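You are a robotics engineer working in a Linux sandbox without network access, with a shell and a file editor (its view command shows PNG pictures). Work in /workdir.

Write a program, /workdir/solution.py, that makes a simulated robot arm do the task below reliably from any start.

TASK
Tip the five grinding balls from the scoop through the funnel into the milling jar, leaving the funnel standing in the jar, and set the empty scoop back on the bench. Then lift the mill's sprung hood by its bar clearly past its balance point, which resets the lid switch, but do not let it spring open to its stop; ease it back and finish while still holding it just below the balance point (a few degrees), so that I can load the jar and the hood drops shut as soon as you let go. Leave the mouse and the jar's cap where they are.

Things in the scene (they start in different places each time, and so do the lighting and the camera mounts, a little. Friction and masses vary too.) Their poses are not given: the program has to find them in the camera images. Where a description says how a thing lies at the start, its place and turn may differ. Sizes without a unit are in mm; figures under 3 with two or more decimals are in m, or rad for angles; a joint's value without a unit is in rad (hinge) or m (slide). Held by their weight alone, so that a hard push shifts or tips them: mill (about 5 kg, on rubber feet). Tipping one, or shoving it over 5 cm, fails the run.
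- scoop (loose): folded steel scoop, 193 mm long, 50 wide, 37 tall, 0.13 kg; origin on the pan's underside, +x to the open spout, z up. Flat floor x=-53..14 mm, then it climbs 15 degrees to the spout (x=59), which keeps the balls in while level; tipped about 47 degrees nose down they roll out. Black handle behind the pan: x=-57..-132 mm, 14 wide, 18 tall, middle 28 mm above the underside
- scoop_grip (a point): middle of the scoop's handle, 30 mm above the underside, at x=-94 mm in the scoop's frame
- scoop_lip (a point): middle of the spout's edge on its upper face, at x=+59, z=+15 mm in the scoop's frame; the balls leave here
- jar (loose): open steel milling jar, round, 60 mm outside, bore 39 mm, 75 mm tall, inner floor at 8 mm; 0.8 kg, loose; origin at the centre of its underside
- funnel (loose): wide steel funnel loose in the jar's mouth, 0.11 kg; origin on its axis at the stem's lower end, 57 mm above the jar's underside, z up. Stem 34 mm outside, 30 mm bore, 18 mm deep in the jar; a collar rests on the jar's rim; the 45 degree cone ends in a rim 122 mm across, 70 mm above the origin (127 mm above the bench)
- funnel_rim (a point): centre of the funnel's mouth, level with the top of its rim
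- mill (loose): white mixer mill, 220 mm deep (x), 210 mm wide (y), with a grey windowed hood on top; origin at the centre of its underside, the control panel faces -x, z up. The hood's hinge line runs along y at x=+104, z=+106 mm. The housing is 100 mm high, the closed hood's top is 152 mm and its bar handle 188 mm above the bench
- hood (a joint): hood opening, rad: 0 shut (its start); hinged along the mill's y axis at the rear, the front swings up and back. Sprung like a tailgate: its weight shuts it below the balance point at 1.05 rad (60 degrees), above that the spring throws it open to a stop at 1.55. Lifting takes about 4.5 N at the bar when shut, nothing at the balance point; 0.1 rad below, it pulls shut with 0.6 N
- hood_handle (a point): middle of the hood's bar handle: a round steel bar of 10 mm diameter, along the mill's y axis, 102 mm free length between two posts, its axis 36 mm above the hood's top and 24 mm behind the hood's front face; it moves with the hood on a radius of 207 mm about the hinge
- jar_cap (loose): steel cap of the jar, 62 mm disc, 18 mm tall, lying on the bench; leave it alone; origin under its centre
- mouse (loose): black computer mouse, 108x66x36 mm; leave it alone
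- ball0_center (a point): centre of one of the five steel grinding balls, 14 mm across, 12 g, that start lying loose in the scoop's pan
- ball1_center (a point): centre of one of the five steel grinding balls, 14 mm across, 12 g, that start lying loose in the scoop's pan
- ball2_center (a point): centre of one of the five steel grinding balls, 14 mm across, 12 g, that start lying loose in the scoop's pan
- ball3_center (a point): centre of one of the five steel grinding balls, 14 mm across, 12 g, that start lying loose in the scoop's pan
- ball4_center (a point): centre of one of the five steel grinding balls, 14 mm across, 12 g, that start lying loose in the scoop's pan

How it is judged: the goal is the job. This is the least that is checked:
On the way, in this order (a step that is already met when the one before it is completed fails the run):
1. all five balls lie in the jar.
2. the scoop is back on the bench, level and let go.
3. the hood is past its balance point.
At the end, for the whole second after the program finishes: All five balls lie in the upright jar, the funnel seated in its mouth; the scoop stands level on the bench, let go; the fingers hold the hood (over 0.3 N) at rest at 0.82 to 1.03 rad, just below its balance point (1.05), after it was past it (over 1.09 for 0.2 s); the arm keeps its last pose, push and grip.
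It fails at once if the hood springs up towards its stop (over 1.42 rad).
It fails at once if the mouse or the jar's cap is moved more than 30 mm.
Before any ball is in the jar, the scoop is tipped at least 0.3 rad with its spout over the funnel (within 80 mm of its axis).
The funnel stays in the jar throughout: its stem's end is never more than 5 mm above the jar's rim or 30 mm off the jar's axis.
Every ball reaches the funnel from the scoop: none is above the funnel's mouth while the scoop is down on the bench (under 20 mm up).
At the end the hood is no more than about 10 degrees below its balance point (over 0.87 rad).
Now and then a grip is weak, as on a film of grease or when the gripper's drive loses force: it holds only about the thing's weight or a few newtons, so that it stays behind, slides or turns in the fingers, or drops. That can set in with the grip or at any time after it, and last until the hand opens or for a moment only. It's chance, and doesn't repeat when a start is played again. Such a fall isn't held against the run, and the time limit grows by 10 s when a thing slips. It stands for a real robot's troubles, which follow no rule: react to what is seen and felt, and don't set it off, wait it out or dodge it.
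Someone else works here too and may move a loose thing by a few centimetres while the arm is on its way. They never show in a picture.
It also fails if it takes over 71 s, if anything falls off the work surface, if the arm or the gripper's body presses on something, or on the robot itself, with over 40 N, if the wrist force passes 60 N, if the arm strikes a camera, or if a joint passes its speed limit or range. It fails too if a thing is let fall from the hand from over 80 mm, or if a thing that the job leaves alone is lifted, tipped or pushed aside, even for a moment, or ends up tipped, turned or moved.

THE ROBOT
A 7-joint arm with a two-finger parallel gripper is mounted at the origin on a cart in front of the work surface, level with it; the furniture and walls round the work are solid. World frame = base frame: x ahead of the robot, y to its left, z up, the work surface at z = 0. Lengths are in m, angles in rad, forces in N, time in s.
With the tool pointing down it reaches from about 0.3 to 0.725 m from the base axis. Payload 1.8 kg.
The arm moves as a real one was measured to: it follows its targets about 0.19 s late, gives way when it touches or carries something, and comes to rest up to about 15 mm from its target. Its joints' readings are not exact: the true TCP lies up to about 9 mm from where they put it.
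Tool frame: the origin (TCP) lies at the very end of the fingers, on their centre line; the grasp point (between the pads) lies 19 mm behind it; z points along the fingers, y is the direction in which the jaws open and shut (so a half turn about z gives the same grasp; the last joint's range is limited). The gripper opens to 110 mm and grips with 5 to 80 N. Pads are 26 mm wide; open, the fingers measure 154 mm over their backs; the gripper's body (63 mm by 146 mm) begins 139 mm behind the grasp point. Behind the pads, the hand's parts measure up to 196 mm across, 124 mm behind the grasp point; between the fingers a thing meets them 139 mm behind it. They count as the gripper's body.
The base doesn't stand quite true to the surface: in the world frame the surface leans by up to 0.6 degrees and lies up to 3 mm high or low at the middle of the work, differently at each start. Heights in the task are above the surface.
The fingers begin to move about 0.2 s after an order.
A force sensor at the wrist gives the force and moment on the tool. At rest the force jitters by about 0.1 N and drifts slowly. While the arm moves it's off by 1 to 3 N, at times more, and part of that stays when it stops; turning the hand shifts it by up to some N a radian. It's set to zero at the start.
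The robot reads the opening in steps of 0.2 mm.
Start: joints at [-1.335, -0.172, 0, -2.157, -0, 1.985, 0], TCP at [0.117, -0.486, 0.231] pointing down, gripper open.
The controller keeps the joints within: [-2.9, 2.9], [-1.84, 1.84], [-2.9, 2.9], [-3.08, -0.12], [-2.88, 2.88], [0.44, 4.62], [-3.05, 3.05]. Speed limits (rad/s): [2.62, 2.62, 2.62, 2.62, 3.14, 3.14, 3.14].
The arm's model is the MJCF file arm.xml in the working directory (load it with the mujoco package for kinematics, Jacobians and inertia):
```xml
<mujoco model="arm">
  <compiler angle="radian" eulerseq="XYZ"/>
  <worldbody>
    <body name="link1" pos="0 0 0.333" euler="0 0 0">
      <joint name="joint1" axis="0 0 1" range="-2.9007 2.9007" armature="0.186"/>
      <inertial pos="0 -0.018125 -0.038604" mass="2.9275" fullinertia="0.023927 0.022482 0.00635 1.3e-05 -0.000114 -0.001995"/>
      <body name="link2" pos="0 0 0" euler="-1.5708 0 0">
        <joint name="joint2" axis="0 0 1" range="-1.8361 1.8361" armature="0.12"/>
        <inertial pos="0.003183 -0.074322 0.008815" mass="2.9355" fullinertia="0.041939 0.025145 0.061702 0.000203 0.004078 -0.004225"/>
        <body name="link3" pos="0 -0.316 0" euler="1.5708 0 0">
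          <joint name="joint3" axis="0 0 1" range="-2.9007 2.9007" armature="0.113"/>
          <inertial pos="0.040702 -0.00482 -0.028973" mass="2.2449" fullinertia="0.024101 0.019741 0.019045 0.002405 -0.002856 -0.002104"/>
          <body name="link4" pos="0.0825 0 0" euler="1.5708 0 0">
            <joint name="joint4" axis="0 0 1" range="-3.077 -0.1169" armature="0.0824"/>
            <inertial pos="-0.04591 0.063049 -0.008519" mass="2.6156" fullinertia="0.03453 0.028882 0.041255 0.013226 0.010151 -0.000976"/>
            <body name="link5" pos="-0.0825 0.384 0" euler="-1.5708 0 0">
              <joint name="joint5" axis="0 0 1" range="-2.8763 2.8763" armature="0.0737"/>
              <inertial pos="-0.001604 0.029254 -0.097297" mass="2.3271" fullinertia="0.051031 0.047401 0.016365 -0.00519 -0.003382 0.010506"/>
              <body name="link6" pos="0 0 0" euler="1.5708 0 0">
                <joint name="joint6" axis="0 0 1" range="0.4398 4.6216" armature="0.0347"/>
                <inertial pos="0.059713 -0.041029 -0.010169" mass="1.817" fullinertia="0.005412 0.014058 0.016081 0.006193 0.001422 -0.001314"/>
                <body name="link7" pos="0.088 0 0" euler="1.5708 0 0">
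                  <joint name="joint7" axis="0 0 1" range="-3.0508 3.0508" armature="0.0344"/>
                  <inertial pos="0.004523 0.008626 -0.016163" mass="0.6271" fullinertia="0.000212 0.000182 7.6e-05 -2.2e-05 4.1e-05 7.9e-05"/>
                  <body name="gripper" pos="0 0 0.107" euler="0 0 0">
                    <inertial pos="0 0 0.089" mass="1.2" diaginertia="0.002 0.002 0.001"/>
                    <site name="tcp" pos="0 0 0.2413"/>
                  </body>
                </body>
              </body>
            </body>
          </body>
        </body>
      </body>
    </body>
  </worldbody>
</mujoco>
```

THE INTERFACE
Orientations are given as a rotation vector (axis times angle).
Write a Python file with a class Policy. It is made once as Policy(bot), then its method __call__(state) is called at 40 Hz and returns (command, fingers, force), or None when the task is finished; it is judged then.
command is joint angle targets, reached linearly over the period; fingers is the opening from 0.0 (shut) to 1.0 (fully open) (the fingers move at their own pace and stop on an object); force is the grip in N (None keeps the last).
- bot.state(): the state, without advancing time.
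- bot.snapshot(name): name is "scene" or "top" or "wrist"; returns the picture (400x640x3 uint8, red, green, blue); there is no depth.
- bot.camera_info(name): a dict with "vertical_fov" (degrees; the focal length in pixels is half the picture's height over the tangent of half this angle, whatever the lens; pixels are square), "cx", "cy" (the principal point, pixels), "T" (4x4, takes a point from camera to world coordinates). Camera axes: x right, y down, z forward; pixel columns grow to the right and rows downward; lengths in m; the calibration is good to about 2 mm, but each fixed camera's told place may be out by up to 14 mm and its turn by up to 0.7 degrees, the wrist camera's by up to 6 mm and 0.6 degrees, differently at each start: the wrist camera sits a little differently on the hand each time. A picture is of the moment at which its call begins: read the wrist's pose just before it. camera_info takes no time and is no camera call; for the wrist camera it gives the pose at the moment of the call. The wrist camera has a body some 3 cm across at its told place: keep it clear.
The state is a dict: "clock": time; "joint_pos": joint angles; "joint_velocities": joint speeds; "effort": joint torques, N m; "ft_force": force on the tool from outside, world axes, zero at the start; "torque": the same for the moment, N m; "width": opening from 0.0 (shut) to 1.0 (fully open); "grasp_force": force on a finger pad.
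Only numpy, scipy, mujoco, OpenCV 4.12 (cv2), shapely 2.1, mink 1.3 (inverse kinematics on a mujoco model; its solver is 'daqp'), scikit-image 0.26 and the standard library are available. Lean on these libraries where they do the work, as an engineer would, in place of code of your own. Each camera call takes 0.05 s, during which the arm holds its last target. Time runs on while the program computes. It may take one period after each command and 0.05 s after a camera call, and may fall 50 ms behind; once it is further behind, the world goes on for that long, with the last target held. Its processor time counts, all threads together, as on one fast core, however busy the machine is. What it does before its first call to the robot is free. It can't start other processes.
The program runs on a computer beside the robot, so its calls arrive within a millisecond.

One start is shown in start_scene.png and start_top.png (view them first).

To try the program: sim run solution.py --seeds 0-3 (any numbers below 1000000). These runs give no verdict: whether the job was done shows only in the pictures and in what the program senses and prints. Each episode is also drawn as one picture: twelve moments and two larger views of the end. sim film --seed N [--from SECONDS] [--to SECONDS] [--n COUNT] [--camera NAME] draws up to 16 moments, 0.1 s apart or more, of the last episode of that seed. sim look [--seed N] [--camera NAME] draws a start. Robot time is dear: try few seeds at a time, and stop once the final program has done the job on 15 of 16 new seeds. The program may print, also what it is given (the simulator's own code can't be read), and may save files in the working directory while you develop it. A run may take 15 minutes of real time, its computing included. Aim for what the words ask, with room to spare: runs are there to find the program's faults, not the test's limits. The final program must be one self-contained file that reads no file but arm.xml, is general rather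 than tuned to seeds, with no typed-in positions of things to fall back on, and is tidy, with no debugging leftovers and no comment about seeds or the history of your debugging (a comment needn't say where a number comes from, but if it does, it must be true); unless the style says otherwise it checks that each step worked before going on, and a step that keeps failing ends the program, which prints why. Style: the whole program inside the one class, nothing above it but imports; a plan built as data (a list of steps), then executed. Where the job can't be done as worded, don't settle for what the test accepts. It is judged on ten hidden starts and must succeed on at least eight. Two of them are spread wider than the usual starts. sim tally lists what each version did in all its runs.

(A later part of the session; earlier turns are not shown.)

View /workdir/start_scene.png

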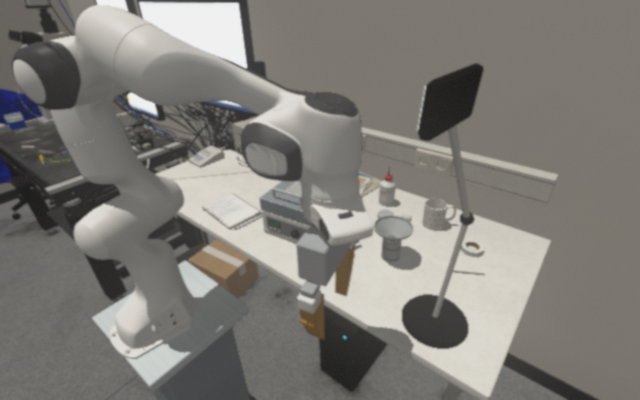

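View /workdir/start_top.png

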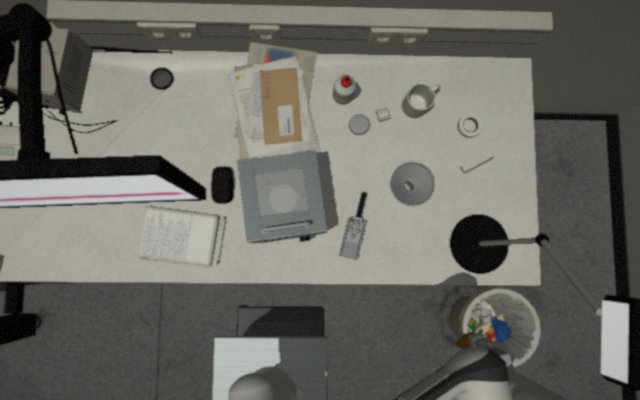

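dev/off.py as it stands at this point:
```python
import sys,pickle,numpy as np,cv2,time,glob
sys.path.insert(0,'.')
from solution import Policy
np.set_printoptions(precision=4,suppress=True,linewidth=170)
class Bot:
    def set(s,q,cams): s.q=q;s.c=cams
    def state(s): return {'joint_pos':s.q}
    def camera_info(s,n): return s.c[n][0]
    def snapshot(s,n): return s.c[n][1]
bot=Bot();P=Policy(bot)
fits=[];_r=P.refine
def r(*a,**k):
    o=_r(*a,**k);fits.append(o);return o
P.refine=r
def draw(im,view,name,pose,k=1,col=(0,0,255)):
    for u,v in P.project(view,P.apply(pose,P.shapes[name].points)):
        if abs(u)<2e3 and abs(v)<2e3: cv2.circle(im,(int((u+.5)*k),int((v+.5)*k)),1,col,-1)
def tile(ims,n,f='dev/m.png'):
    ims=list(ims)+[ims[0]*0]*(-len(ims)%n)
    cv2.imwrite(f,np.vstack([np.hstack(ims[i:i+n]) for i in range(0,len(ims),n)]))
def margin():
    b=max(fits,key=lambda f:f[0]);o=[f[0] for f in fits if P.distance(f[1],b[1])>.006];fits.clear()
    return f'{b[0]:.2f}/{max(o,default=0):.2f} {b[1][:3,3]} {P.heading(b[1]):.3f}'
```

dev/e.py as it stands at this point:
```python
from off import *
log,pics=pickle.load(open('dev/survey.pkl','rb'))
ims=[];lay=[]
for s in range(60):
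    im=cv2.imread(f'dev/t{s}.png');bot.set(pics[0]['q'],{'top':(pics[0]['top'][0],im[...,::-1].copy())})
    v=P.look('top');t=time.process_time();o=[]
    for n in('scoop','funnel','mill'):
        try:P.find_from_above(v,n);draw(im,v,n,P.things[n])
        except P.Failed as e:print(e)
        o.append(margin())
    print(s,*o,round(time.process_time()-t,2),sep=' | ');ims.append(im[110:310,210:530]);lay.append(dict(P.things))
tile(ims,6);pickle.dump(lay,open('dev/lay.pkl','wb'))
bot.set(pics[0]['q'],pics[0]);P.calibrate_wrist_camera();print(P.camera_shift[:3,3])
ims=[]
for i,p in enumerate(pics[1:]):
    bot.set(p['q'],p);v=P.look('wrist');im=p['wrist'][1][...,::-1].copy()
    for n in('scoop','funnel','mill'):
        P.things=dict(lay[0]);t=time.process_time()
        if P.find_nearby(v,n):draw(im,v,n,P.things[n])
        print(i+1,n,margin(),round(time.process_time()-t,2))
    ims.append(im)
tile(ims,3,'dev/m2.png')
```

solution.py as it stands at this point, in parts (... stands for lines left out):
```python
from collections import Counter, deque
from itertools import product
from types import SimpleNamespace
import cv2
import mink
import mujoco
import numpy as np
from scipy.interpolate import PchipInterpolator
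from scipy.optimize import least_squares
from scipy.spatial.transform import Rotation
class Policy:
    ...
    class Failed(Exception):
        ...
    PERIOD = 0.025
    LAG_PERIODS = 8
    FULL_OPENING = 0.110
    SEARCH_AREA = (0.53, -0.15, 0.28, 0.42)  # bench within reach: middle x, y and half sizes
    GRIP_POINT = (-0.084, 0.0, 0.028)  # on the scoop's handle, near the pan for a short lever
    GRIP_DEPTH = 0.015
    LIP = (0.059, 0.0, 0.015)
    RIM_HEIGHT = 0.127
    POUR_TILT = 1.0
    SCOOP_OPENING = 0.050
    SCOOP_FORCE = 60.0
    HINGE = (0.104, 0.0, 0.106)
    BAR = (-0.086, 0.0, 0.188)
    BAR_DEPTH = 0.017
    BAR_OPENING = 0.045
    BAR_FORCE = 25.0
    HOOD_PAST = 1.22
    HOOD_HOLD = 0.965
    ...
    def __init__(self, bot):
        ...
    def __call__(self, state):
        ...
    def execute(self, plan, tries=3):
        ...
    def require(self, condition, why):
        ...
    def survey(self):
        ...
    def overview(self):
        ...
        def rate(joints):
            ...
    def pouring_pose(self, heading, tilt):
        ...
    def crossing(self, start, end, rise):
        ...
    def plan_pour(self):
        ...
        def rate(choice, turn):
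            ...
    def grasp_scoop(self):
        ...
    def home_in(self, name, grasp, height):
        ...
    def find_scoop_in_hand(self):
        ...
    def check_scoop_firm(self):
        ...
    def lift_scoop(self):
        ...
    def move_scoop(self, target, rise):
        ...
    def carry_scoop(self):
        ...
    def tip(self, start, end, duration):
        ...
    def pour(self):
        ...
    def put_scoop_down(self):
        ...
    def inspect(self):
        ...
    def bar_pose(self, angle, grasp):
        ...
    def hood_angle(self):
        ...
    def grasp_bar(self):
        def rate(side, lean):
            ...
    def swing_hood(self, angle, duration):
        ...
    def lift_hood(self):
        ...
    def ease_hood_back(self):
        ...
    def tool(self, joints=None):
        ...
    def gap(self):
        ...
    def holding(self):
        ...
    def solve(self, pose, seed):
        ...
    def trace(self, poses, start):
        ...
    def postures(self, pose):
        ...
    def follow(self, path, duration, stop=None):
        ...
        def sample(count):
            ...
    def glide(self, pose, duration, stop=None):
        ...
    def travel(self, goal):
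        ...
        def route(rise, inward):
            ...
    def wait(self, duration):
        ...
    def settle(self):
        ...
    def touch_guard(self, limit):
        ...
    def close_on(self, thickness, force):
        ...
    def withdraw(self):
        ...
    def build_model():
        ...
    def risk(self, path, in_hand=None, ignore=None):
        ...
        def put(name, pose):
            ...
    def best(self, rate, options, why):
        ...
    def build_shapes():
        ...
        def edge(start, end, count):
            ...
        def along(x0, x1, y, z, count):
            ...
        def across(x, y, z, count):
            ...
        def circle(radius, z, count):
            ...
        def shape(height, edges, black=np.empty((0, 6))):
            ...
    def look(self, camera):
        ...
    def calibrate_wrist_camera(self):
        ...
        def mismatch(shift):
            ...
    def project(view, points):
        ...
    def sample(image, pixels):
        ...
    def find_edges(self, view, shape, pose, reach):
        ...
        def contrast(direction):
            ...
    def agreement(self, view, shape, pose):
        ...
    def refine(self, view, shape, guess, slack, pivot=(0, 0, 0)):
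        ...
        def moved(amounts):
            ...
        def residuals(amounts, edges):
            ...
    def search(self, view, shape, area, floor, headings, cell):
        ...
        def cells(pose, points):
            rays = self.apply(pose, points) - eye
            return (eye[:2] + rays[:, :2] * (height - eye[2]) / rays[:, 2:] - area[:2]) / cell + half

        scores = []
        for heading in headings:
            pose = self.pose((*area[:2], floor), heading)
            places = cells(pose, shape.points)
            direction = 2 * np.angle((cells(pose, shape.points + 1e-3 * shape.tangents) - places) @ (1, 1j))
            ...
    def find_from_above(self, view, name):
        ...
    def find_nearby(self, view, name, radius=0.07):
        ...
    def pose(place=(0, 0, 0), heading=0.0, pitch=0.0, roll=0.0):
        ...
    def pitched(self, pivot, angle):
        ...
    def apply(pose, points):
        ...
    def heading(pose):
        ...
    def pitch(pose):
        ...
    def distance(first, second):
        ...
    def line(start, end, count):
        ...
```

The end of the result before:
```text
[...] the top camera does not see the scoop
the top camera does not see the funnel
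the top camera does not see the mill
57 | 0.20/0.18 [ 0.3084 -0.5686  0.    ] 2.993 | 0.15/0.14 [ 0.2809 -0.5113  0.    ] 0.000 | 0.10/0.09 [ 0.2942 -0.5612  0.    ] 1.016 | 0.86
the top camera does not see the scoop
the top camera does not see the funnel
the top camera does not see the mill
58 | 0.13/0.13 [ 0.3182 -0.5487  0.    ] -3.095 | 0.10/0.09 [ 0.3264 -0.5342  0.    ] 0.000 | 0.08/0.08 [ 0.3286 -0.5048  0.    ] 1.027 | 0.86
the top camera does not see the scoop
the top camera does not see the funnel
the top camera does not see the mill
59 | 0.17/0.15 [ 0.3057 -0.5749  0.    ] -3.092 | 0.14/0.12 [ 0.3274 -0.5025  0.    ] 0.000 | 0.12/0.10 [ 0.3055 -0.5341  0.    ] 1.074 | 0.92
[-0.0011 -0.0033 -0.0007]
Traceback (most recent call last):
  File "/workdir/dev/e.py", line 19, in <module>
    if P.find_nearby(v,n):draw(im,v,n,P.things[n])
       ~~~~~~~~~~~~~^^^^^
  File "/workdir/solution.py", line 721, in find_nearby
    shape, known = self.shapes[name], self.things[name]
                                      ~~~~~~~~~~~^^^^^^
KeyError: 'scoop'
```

```bash
cd /workdir; wc -l solution.py; grep -c "def holding" solution.py; cat > dev/f.py <<'E'
from off import *
log,pics=pickle.load(open('dev/survey.pkl','rb'))
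bot.set(pics[0]['q'],pics[0]);v=P.look('top')
mt=cv2.matchTemplate
def m(f,t,k):
    r=mt(f,t,k);print(f.shape,t.shape,r.shape,r.max(),f.min((0,1)),f.max((0,1)))
    z=lambda a:cv2.resize(np.clip(a*127+128,0,255).astype('u1'),(400,400))
    tile([z(f),z(t),z(np.dstack([r/r.max()]*3)),cv2.resize(cv2.imread('dev/t0.png'),(400,400))],4);return r
cv2.matchTemplate=m
print(P.search(v,P.shapes['funnel'],P.SEARCH_AREA,0,[0],.0035)[0])
E
python dev/f.py
```

View /workdir/dev/m.png

```text
770 solution.py
1
(291, 211, 3) (51, 51, 3) (241, 161) 28.228802 [-0.9891 -0.9877  0.    ] [0.9911 0.9868 1.    ]
[[ 1.      0.      0.      0.3095]
 [ 0.      1.      0.     -0.5385]
 [ 0.      0.      1.      0.    ]
 [ 0.      0.      0.      1.    ]]
```

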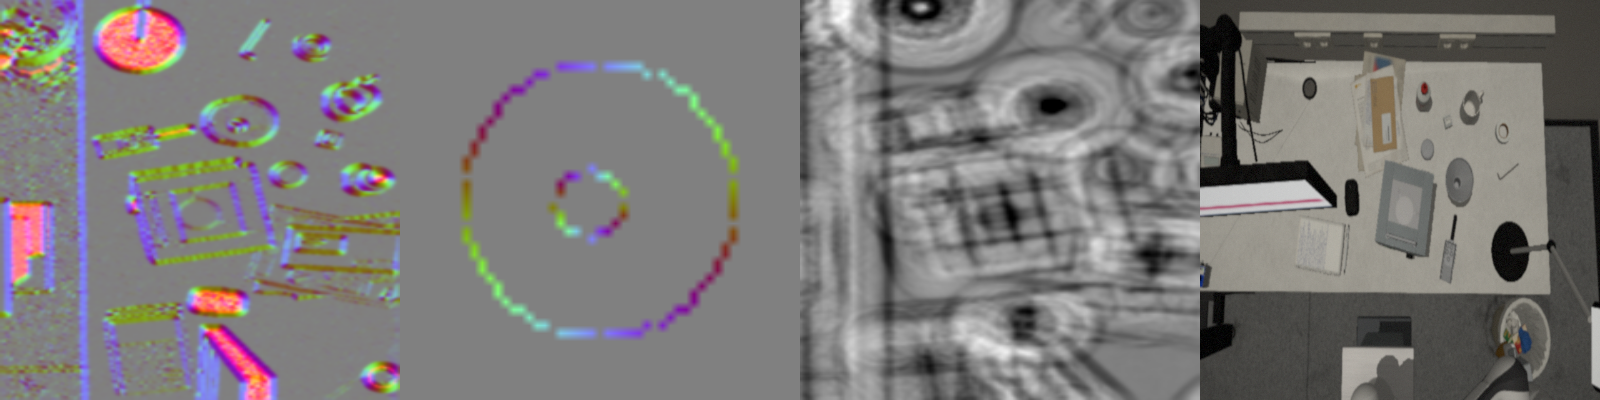

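```bash
cd /workdir; sed -i 's/- places) @ (1, 1j))/- places) @ (1j, -1))/' solution.py; python dev/e.py | sed 's/  */ /g'
```

View /workdir/dev/m.png

```text
0 | 0.75/0.33 [ 0.3967 -0.3113 0. ] 2.857 | 0.74/0.52 [ 0.6088 -0.3499 0. ] 0.000 | 0.69/0.48 [ 0.5336 -0.115 0. ] -0.196 | 0.97
1 | 0.78/0.68 [ 0.5584 -0.264 0. ] 0.331 | 0.74/0.34 [ 0.6161 -0.3833 0. ] 0.000 | 0.73/0.49 [ 0.5286 -0.089 0. ] 0.222 | 0.95
2 | 0.70/0.39 [ 0.5004 -0.3592 0. ] 1.727 | 0.62/0.37 [ 0.5849 -0.2852 0. ] 0.000 | 0.62/0.42 [ 0.544 -0.0663 0. ] -0.009 | 0.94
3 | 0.80/0.40 [ 0.4446 -0.4038 0. ] 2.880 | 0.73/0.55 [ 0.588 -0.3094 0. ] 0.000 | 0.65/0.41 [ 0.5175 -0.009 0. ] 0.473 | 0.97
4 | 0.76/0.38 [ 0.388 -0.2591 0. ] -2.944 | 0.64/0.39 [ 0.5871 -0.358 0. ] 0.000 | 0.60/0.49 [ 0.5358 -0.0633 0. ] -0.204 | 0.94
5 | 0.76/0.45 [ 0.4023 -0.3114 0. ] -3.067 | 0.61/0.32 [ 0.6062 -0.2773 0. ] 0.000 | 0.50/0.36 [ 0.5398 -0.0644 0. ] -0.041 | 0.86
6 | 0.73/0.34 [ 0.4791 -0.191 0. ] 2.307 | 0.55/0.29 [ 0.6416 -0.327 0. ] 0.000 | 0.55/0.49 [0.559 0.0292 0. ] -0.012 | 0.86
7 | 0.77/0.48 [ 0.4161 -0.2631 0. ] -2.297 | 0.72/0.38 [ 0.5931 -0.3617 0. ] 0.000 | 0.59/0.39 [ 0.5489 -0.0069 0. ] -0.002 | 0.86
8 | 0.69/0.37 [ 0.427 -0.3502 0. ] -0.055 | 0.66/0.58 [ 0.5412 -0.4246 0. ] 0.000 | 0.53/0.41 [0.5196 0.0142 0. ] 0.269 | 0.89
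9 | 0.81/0.31 [ 0.4404 -0.3689 0. ] 2.886 | 0.66/0.37 [ 0.6583 -0.2881 0. ] 0.000 | 0.54/0.51 [ 0.5542 -0.0839 0. ] 0.051 | 0.9
10 | 0.73/0.38 [ 0.4583 -0.3529 0. ] -0.862 | 0.58/0.34 [ 0.6062 -0.2866 0. ] 0.000 | 0.56/0.36 [ 0.5483 -0.0074 0. ] -0.022 | 0.92
11 | 0.71/0.36 [ 0.4345 -0.3589 0. ] 0.761 | 0.71/0.36 [ 0.5629 -0.4125 0. ] 0.000 | 0.75/0.47 [ 0.5047 -0.1676 0. ] -0.485 | 0.82
12 | 0.71/0.40 [ 0.4931 -0.3084 0. ] 2.209 | 0.63/0.40 [ 0.551 -0.2447 0. ] 0.000 | 0.52/0.48 [ 0.5417 -0.0259 0. ] 0.117 | 0.8
13 | 0.72/0.36 [ 0.5068 -0.3128 0. ] 1.144 | 0.71/0.39 [ 0.6388 -0.3101 0. ] 0.000 | 0.69/0.43 [ 0.5576 -0.0161 0. ] 0.193 | 0.79
14 | 0.72/0.53 [ 0.5011 -0.4109 0. ] -0.629 | 0.68/0.38 [ 0.5838 -0.3294 0. ] 0.000 | 0.71/0.48 [ 0.5259 -0.0625 0. ] 0.033 | 0.81
15 | 0.53/0.46 [ 0.4517 -0.2112 0. ] 0.523 | 0.73/0.39 [ 0.5191 -0.4255 0. ] 0.000 | 0.59/0.46 [ 0.5364 -0.0078 0. ] 0.067 | 0.81
16 | 0.73/0.40 [ 0.4611 -0.2649 0. ] 0.705 | 0.70/0.50 [ 0.6049 -0.3033 0. ] 0.000 | 0.49/0.41 [ 0.5308 -0.0321 0. ] 0.297 | 0.81
17 | 0.72/0.31 [ 0.4397 -0.3101 0. ] -1.870 | 0.62/0.31 [ 0.5319 -0.3975 0. ] 0.000 | 0.63/0.49 [ 0.5523 -0.0209 0. ] 0.077 | 0.86
18 | 0.79/0.38 [ 0.4787 -0.2841 0. ] 2.721 | 0.71/0.37 [ 0.5856 -0.4302 0. ] 0.000 | 0.56/0.37 [ 0.5261 -0.0174 0. ] 0.088 | 0.85
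19 | 0.75/0.35 [ 0.4885 -0.3822 0. ] -1.465 | 0.61/0.40 [ 0.6842 -0.2104 0. ] 0.000 | 0.66/0.40 [ 0.527 -0.0419 0. ] -0.218 | 0.89
20 | 0.73/0.37 [ 0.4957 -0.3343 0. ] -2.657 | 0.64/0.28 [ 0.6301 -0.3432 0. ] 0.000 | 0.67/0.42 [0.5443 0.0311 0. ] 0.061 | 0.87
21 | 0.73/0.60 [ 0.4882 -0.3496 0. ] 0.483 | 0.64/0.40 [ 0.5542 -0.2438 0. ] 0.000 | 0.53/0.37 [ 0.5116 -0.0255 0. ] -0.313 | 0.84
22 | 0.64/0.33 [ 0.5331 -0.3609 0. ] -1.337 | 0.68/0.35 [ 0.6182 -0.2923 0. ] 0.000 | 0.45/0.29 [ 0.5157 -0.0542 0. ] 0.301 | 0.84
23 | 0.61/0.57 [ 0.5304 -0.251 0. ] 0.277 | 0.50/0.43 [ 0.6031 -0.3741 0. ] 0.000 | 0.68/0.43 [0.5609 0.024 0. ] -0.101 | 0.85
24 | 0.49/0.44 [ 0.5133 -0.3392 0. ] -2.997 | 0.68/0.45 [ 0.5992 -0.248 0. ] 0.000 | 0.57/0.44 [ 0.5465 -0.0379 0. ] 0.141 | 0.85
25 | 0.64/0.31 [ 0.4857 -0.3434 0. ] 2.703 | 0.55/0.34 [ 0.6548 -0.2353 0. ] 0.000 | 0.55/0.37 [ 0.5316 -0.0523 0. ] 0.243 | 0.83
26 | 0.74/0.37 [ 0.435 -0.2817 0. ] -0.442 | 0.72/0.30 [ 0.5757 -0.2545 0. ] 0.000 | 0.63/0.41 [ 0.5264 -0.0667 0. ] 0.334 | 0.79
27 | 0.74/0.44 [ 0.5755 -0.2154 0. ] -0.691 | 0.59/0.38 [ 0.5752 -0.3672 0. ] 0.000 | 0.54/0.44 [0.5432 0.031 0. ] 0.234 | 0.78
28 | 0.75/0.63 [ 0.4063 -0.2401 0. ] 0.624 | 0.73/0.34 [ 0.54 -0.3086 0. ] 0.000 | 0.75/0.51 [ 0.5571 -0.0601 0. ] -0.201 | 0.85
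29 | 0.70/0.37 [ 0.5587 -0.3363 0. ] -0.783 | 0.63/0.38 [ 0.4873 -0.4557 0. ] 0.000 | 0.75/0.45 [ 0.5101 -0.0764 0. ] -0.041 | 0.82
30 | 0.74/0.58 [ 0.4431 -0.233 0. ] 0.523 | 0.58/0.38 [ 0.6186 -0.3836 0. ] 0.000 | 0.56/0.39 [ 0.5394 -0.0008 0. ] 0.130 | 0.81
31 | 0.67/0.48 [ 0.5318 -0.381 0. ] -0.991 | 0.66/0.38 [ 0.6191 -0.31 0. ] 0.000 | 0.55/0.50 [ 0.562 -0.1067 0. ] 0.007 | 0.8
32 | 0.79/0.34 [ 0.4439 -0.3931 0. ] 2.505 | 0.60/0.36 [ 0.617 -0.3522 0. ] 0.000 | 0.55/0.37 [ 0.51 -0.136 0. ] -0.588 | 0.81
33 | 0.73/0.50 [ 0.436 -0.3488 0. ] -0.283 | 0.71/0.39 [ 0.5625 -0.4167 0. ] 0.000 | 0.48/0.36 [ 0.5048 -0.154 0. ] -0.393 | 0.81
34 | 0.68/0.24 [ 0.5061 -0.3377 0. ] -1.340 | 0.70/0.29 [ 0.6071 -0.2762 0. ] 0.000 | 0.59/0.47 [ 0.5233 -0.025 0. ] -0.338 | 0.8
35 | 0.81/0.29 [ 0.4366 -0.2568 0. ] 2.606 | 0.77/0.28 [ 0.5671 -0.4324 0. ] 0.000 | 0.61/0.43 [ 0.5085 -0.0468 0. ] 0.356 | 0.79
36 | 0.75/0.33 [ 0.4981 -0.3161 0. ] 2.653 | 0.60/0.30 [ 0.5193 -0.4266 0. ] 0.000 | 0.58/0.46 [ 0.5027 -0.0937 0. ] 0.146 | 0.81
37 | 0.75/0.38 [ 0.3634 -0.2823 0. ] 1.417 | 0.64/0.38 [ 0.5073 -0.2417 0. ] 0.000 | 0.51/0.39 [ 0.5177 -0.0135 0. ] 0.124 | 0.8
38 | 0.76/0.35 [ 0.4312 -0.3222 0. ] 2.330 | 0.68/0.50 [ 0.6115 -0.366 0. ] 0.000 | 0.57/0.37 [ 0.4924 -0.1337 0. ] -0.200 | 0.8
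39 | 0.76/0.40 [ 0.5199 -0.3313 0. ] -2.701 | 0.71/0.39 [ 0.5999 -0.203 0. ] 0.000 | 0.56/0.43 [ 0.5492 -0.0018 0. ] -0.009 | 0.8
40 | 0.78/0.33 [ 0.4115 -0.3423 0. ] 2.466 | 0.64/0.44 [ 0.61 -0.3777 0. ] 0.000 | 0.67/0.49 [ 0.5364 -0.0375 0. ] 0.020 | 0.81
41 | 0.78/0.37 [ 0.5049 -0.3068 0. ] 1.250 | 0.70/0.39 [ 0.6125 -0.243 0. ] 0.000 | 0.68/0.44 [ 0.5368 -0.0372 0. ] 0.177 | 0.81
42 | 0.71/0.32 [ 0.4895 -0.2603 0. ] 0.102 | 0.65/0.29 [ 0.6238 -0.2735 0. ] 0.000 | 0.57/0.40 [ 0.5316 -0.0691 0. ] 0.271 | 0.81
43 | 0.79/0.43 [ 0.5136 -0.3809 0. ] 1.800 | 0.65/0.35 [ 0.6196 -0.3417 0. ] 0.000 | 0.60/0.49 [ 0.537 -0.0792 0. ] 0.296 | 0.8
44 | 0.69/0.63 [ 0.4478 -0.2912 0. ] 3.100 | 0.70/0.28 [ 0.5386 -0.405 0. ] 0.000 | 0.65/0.41 [0.5251 0.0158 0. ] 0.049 | 0.82
45 | 0.74/0.38 [ 0.5149 -0.2674 0. ] 0.541 | 0.65/0.36 [ 0.6592 -0.2331 0. ] 0.000 | 0.65/0.41 [ 0.502 -0.0014 0. ] 0.412 | 0.81
46 | 0.68/0.42 [ 0.4637 -0.3063 0. ] -1.192 | 0.69/0.33 [ 0.6538 -0.3656 0. ] 0.000 | 0.74/0.48 [0.5454 0.0011 0. ] 0.287 | 0.82
47 | 0.67/0.40 [ 0.4641 -0.3265 0. ] -1.150 | 0.74/0.57 [ 0.6611 -0.3472 0. ] 0.000 | 0.59/0.41 [ 0.5485 -0.0924 0. ] -0.314 | 0.81
48 | 0.73/0.58 [ 0.5282 -0.2934 0. ] 1.556 | 0.60/0.39 [ 0.6574 -0.1859 0. ] 0.000 | 0.57/0.42 [ 0.5031 -0.0434 0. ] 0.423 | 0.81
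49 | 0.61/0.43 [ 0.3511 -0.3611 0. ] -1.474 | 0.65/0.39 [ 0.5252 -0.2708 0. ] 0.000 | 0.70/0.44 [ 0.5295 -0.0361 0. ] 0.124 | 0.81
50 | 0.77/0.56 [ 0.5045 -0.3536 0. ] 1.292 | 0.69/0.30 [ 0.6365 -0.3194 0. ] 0.000 | 0.69/0.44 [ 0.5145 -0.0777 0. ] -0.071 | 0.82
51 | 0.77/0.33 [ 0.5551 -0.2781 0. ] 1.298 | 0.75/0.36 [ 0.64 -0.3184 0. ] 0.000 | 0.62/0.51 [ 0.5439 -0.0391 0. ] -0.540 | 0.81
52 | 0.63/0.44 [ 0.3949 -0.2971 0. ] 1.192 | 0.46/0.33 [ 0.6352 -0.3203 0. ] 0.000 | 0.66/0.42 [ 0.5331 -0.0616 0. ] 0.088 | 0.8
53 | 0.72/0.40 [ 0.5473 -0.3029 0. ] -0.278 | 0.74/0.37 [ 0.5921 -0.4095 0. ] 0.000 | 0.71/0.49 [ 0.5339 -0.015 0. ] -0.178 | 0.79
54 | 0.75/0.28 [ 0.4468 -0.404 0. ] 2.334 | 0.55/0.28 [ 0.5775 -0.3196 0. ] 0.000 | 0.59/0.51 [ 0.5183 -0.0911 0. ] -0.019 | 0.81
55 | 0.75/0.53 [ 0.4783 -0.2333 0. ] 2.344 | 0.74/0.40 [ 0.5802 -0.199 0. ] 0.000 | 0.74/0.54 [0.5536 0.0568 0. ] 0.128 | 0.84
56 | 0.73/0.42 [ 0.4678 -0.3397 0. ] -0.584 | 0.63/0.37 [ 0.6233 -0.3091 0. ] 0.000 | 0.66/0.40 [ 0.4882 -0.1272 0. ] 0.262 | 0.86
57 | 0.74/0.32 [ 0.3813 -0.411 0. ] -0.758 | 0.78/0.42 [ 0.63 -0.2972 0. ] 0.000 | 0.62/0.42 [ 0.526 -0.0899 0. ] -0.153 | 0.85
58 | 0.73/0.63 [ 0.4957 -0.2411 0. ] 0.096 | 0.63/0.31 [ 0.5442 -0.405 0. ] 0.000 | 0.60/0.40 [ 0.531 -0.0305 0. ] -0.196 | 0.87
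59 | 0.73/0.34 [ 0.4664 -0.2695 0. ] -0.051 | 0.58/0.39 [ 0.5081 -0.426 0. ] 0.000 | 0.48/0.41 [ 0.5284 -0.0069 0. ] 0.046 | 0.9
[-0.0011 -0.0033 -0.0007]
1 scoop 0.74/0.53 [ 0.3954 -0.3284 0.0078] 2.892 0.1
1 funnel 0.75/0.61 [ 0.6093 -0.3583 0.004 ] 0.000 0.03
1 mill 0.51/0.47 [ 0.5293 -0.1222 0.0007] -0.176 0.08
2 scoop 0.75/0.61 [ 0.3977 -0.3242 0.003 ] 2.883 0.11
2 funnel 0.19/0.09 [ 0.5776 -0.2959 0. ] 0.000 0.03
2 mill 0.27/0.24 [ 0.4849 -0.1861 0.0009] -0.009 0.08
3 scoop 0.72/0.51 [ 0.3972 -0.3259 0.004 ] 2.877 0.1
3 funnel 0.74/0.47 [ 0.6093 -0.3573 0.0035] 0.000 0.03
3 mill 0.48/0.41 [ 0.5298 -0.1208 -0.0008] -0.172 0.08
4 scoop 0.75/0.59 [ 0.3975 -0.3223 -0.0014] 2.876 0.11
4 funnel 0.61/0.00 [ 0.6108 -0.3576 -0.0004] 0.000 0.03
4 mill 0.57/0.50 [ 0.5294 -0.1202 0.0006] -0.176 0.08
5 scoop 0.45/0.26 [ 0.4211 -0.2523 0. ] 2.865 0.11
5 funnel 0.15/0.12 [ 0.5365 -0.2809 0.0002] 0.000 0.03
5 mill 0.70/0.46 [ 0.5333 -0.1245 0.0043] -0.190 0.08
6 scoop 0.11/0.09 [ 0.4429 -0.2557 -0.0009] 3.014 0.1
6 funnel 0.19/0.17 [ 0.5817 -0.3073 0.0001] 0.000 0.03
6 mill 0.62/0.44 [ 0.5307 -0.1239 0.0053] -0.186 0.08
7 scoop 0.62/0.56 [ 0.3959 -0.3265 -0.0073] 2.868 0.11
7 funnel 0.72/0.63 [ 0.6125 -0.3605 -0.0001] 0.000 0.03
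7 mill 0.74/0.53 [ 0.5273 -0.121 0.0068] -0.185 0.08
8 scoop 0.66/0.55 [ 0.3919 -0.3279 -0.004 ] 2.882 0.1
8 funnel 0.02/0.00 [ 0.5442 -0.2908 -0. ] 0.000 0.02
8 mill 0.76/0.61 [ 0.5299 -0.1263 0.0011] -0.191 0.08
```

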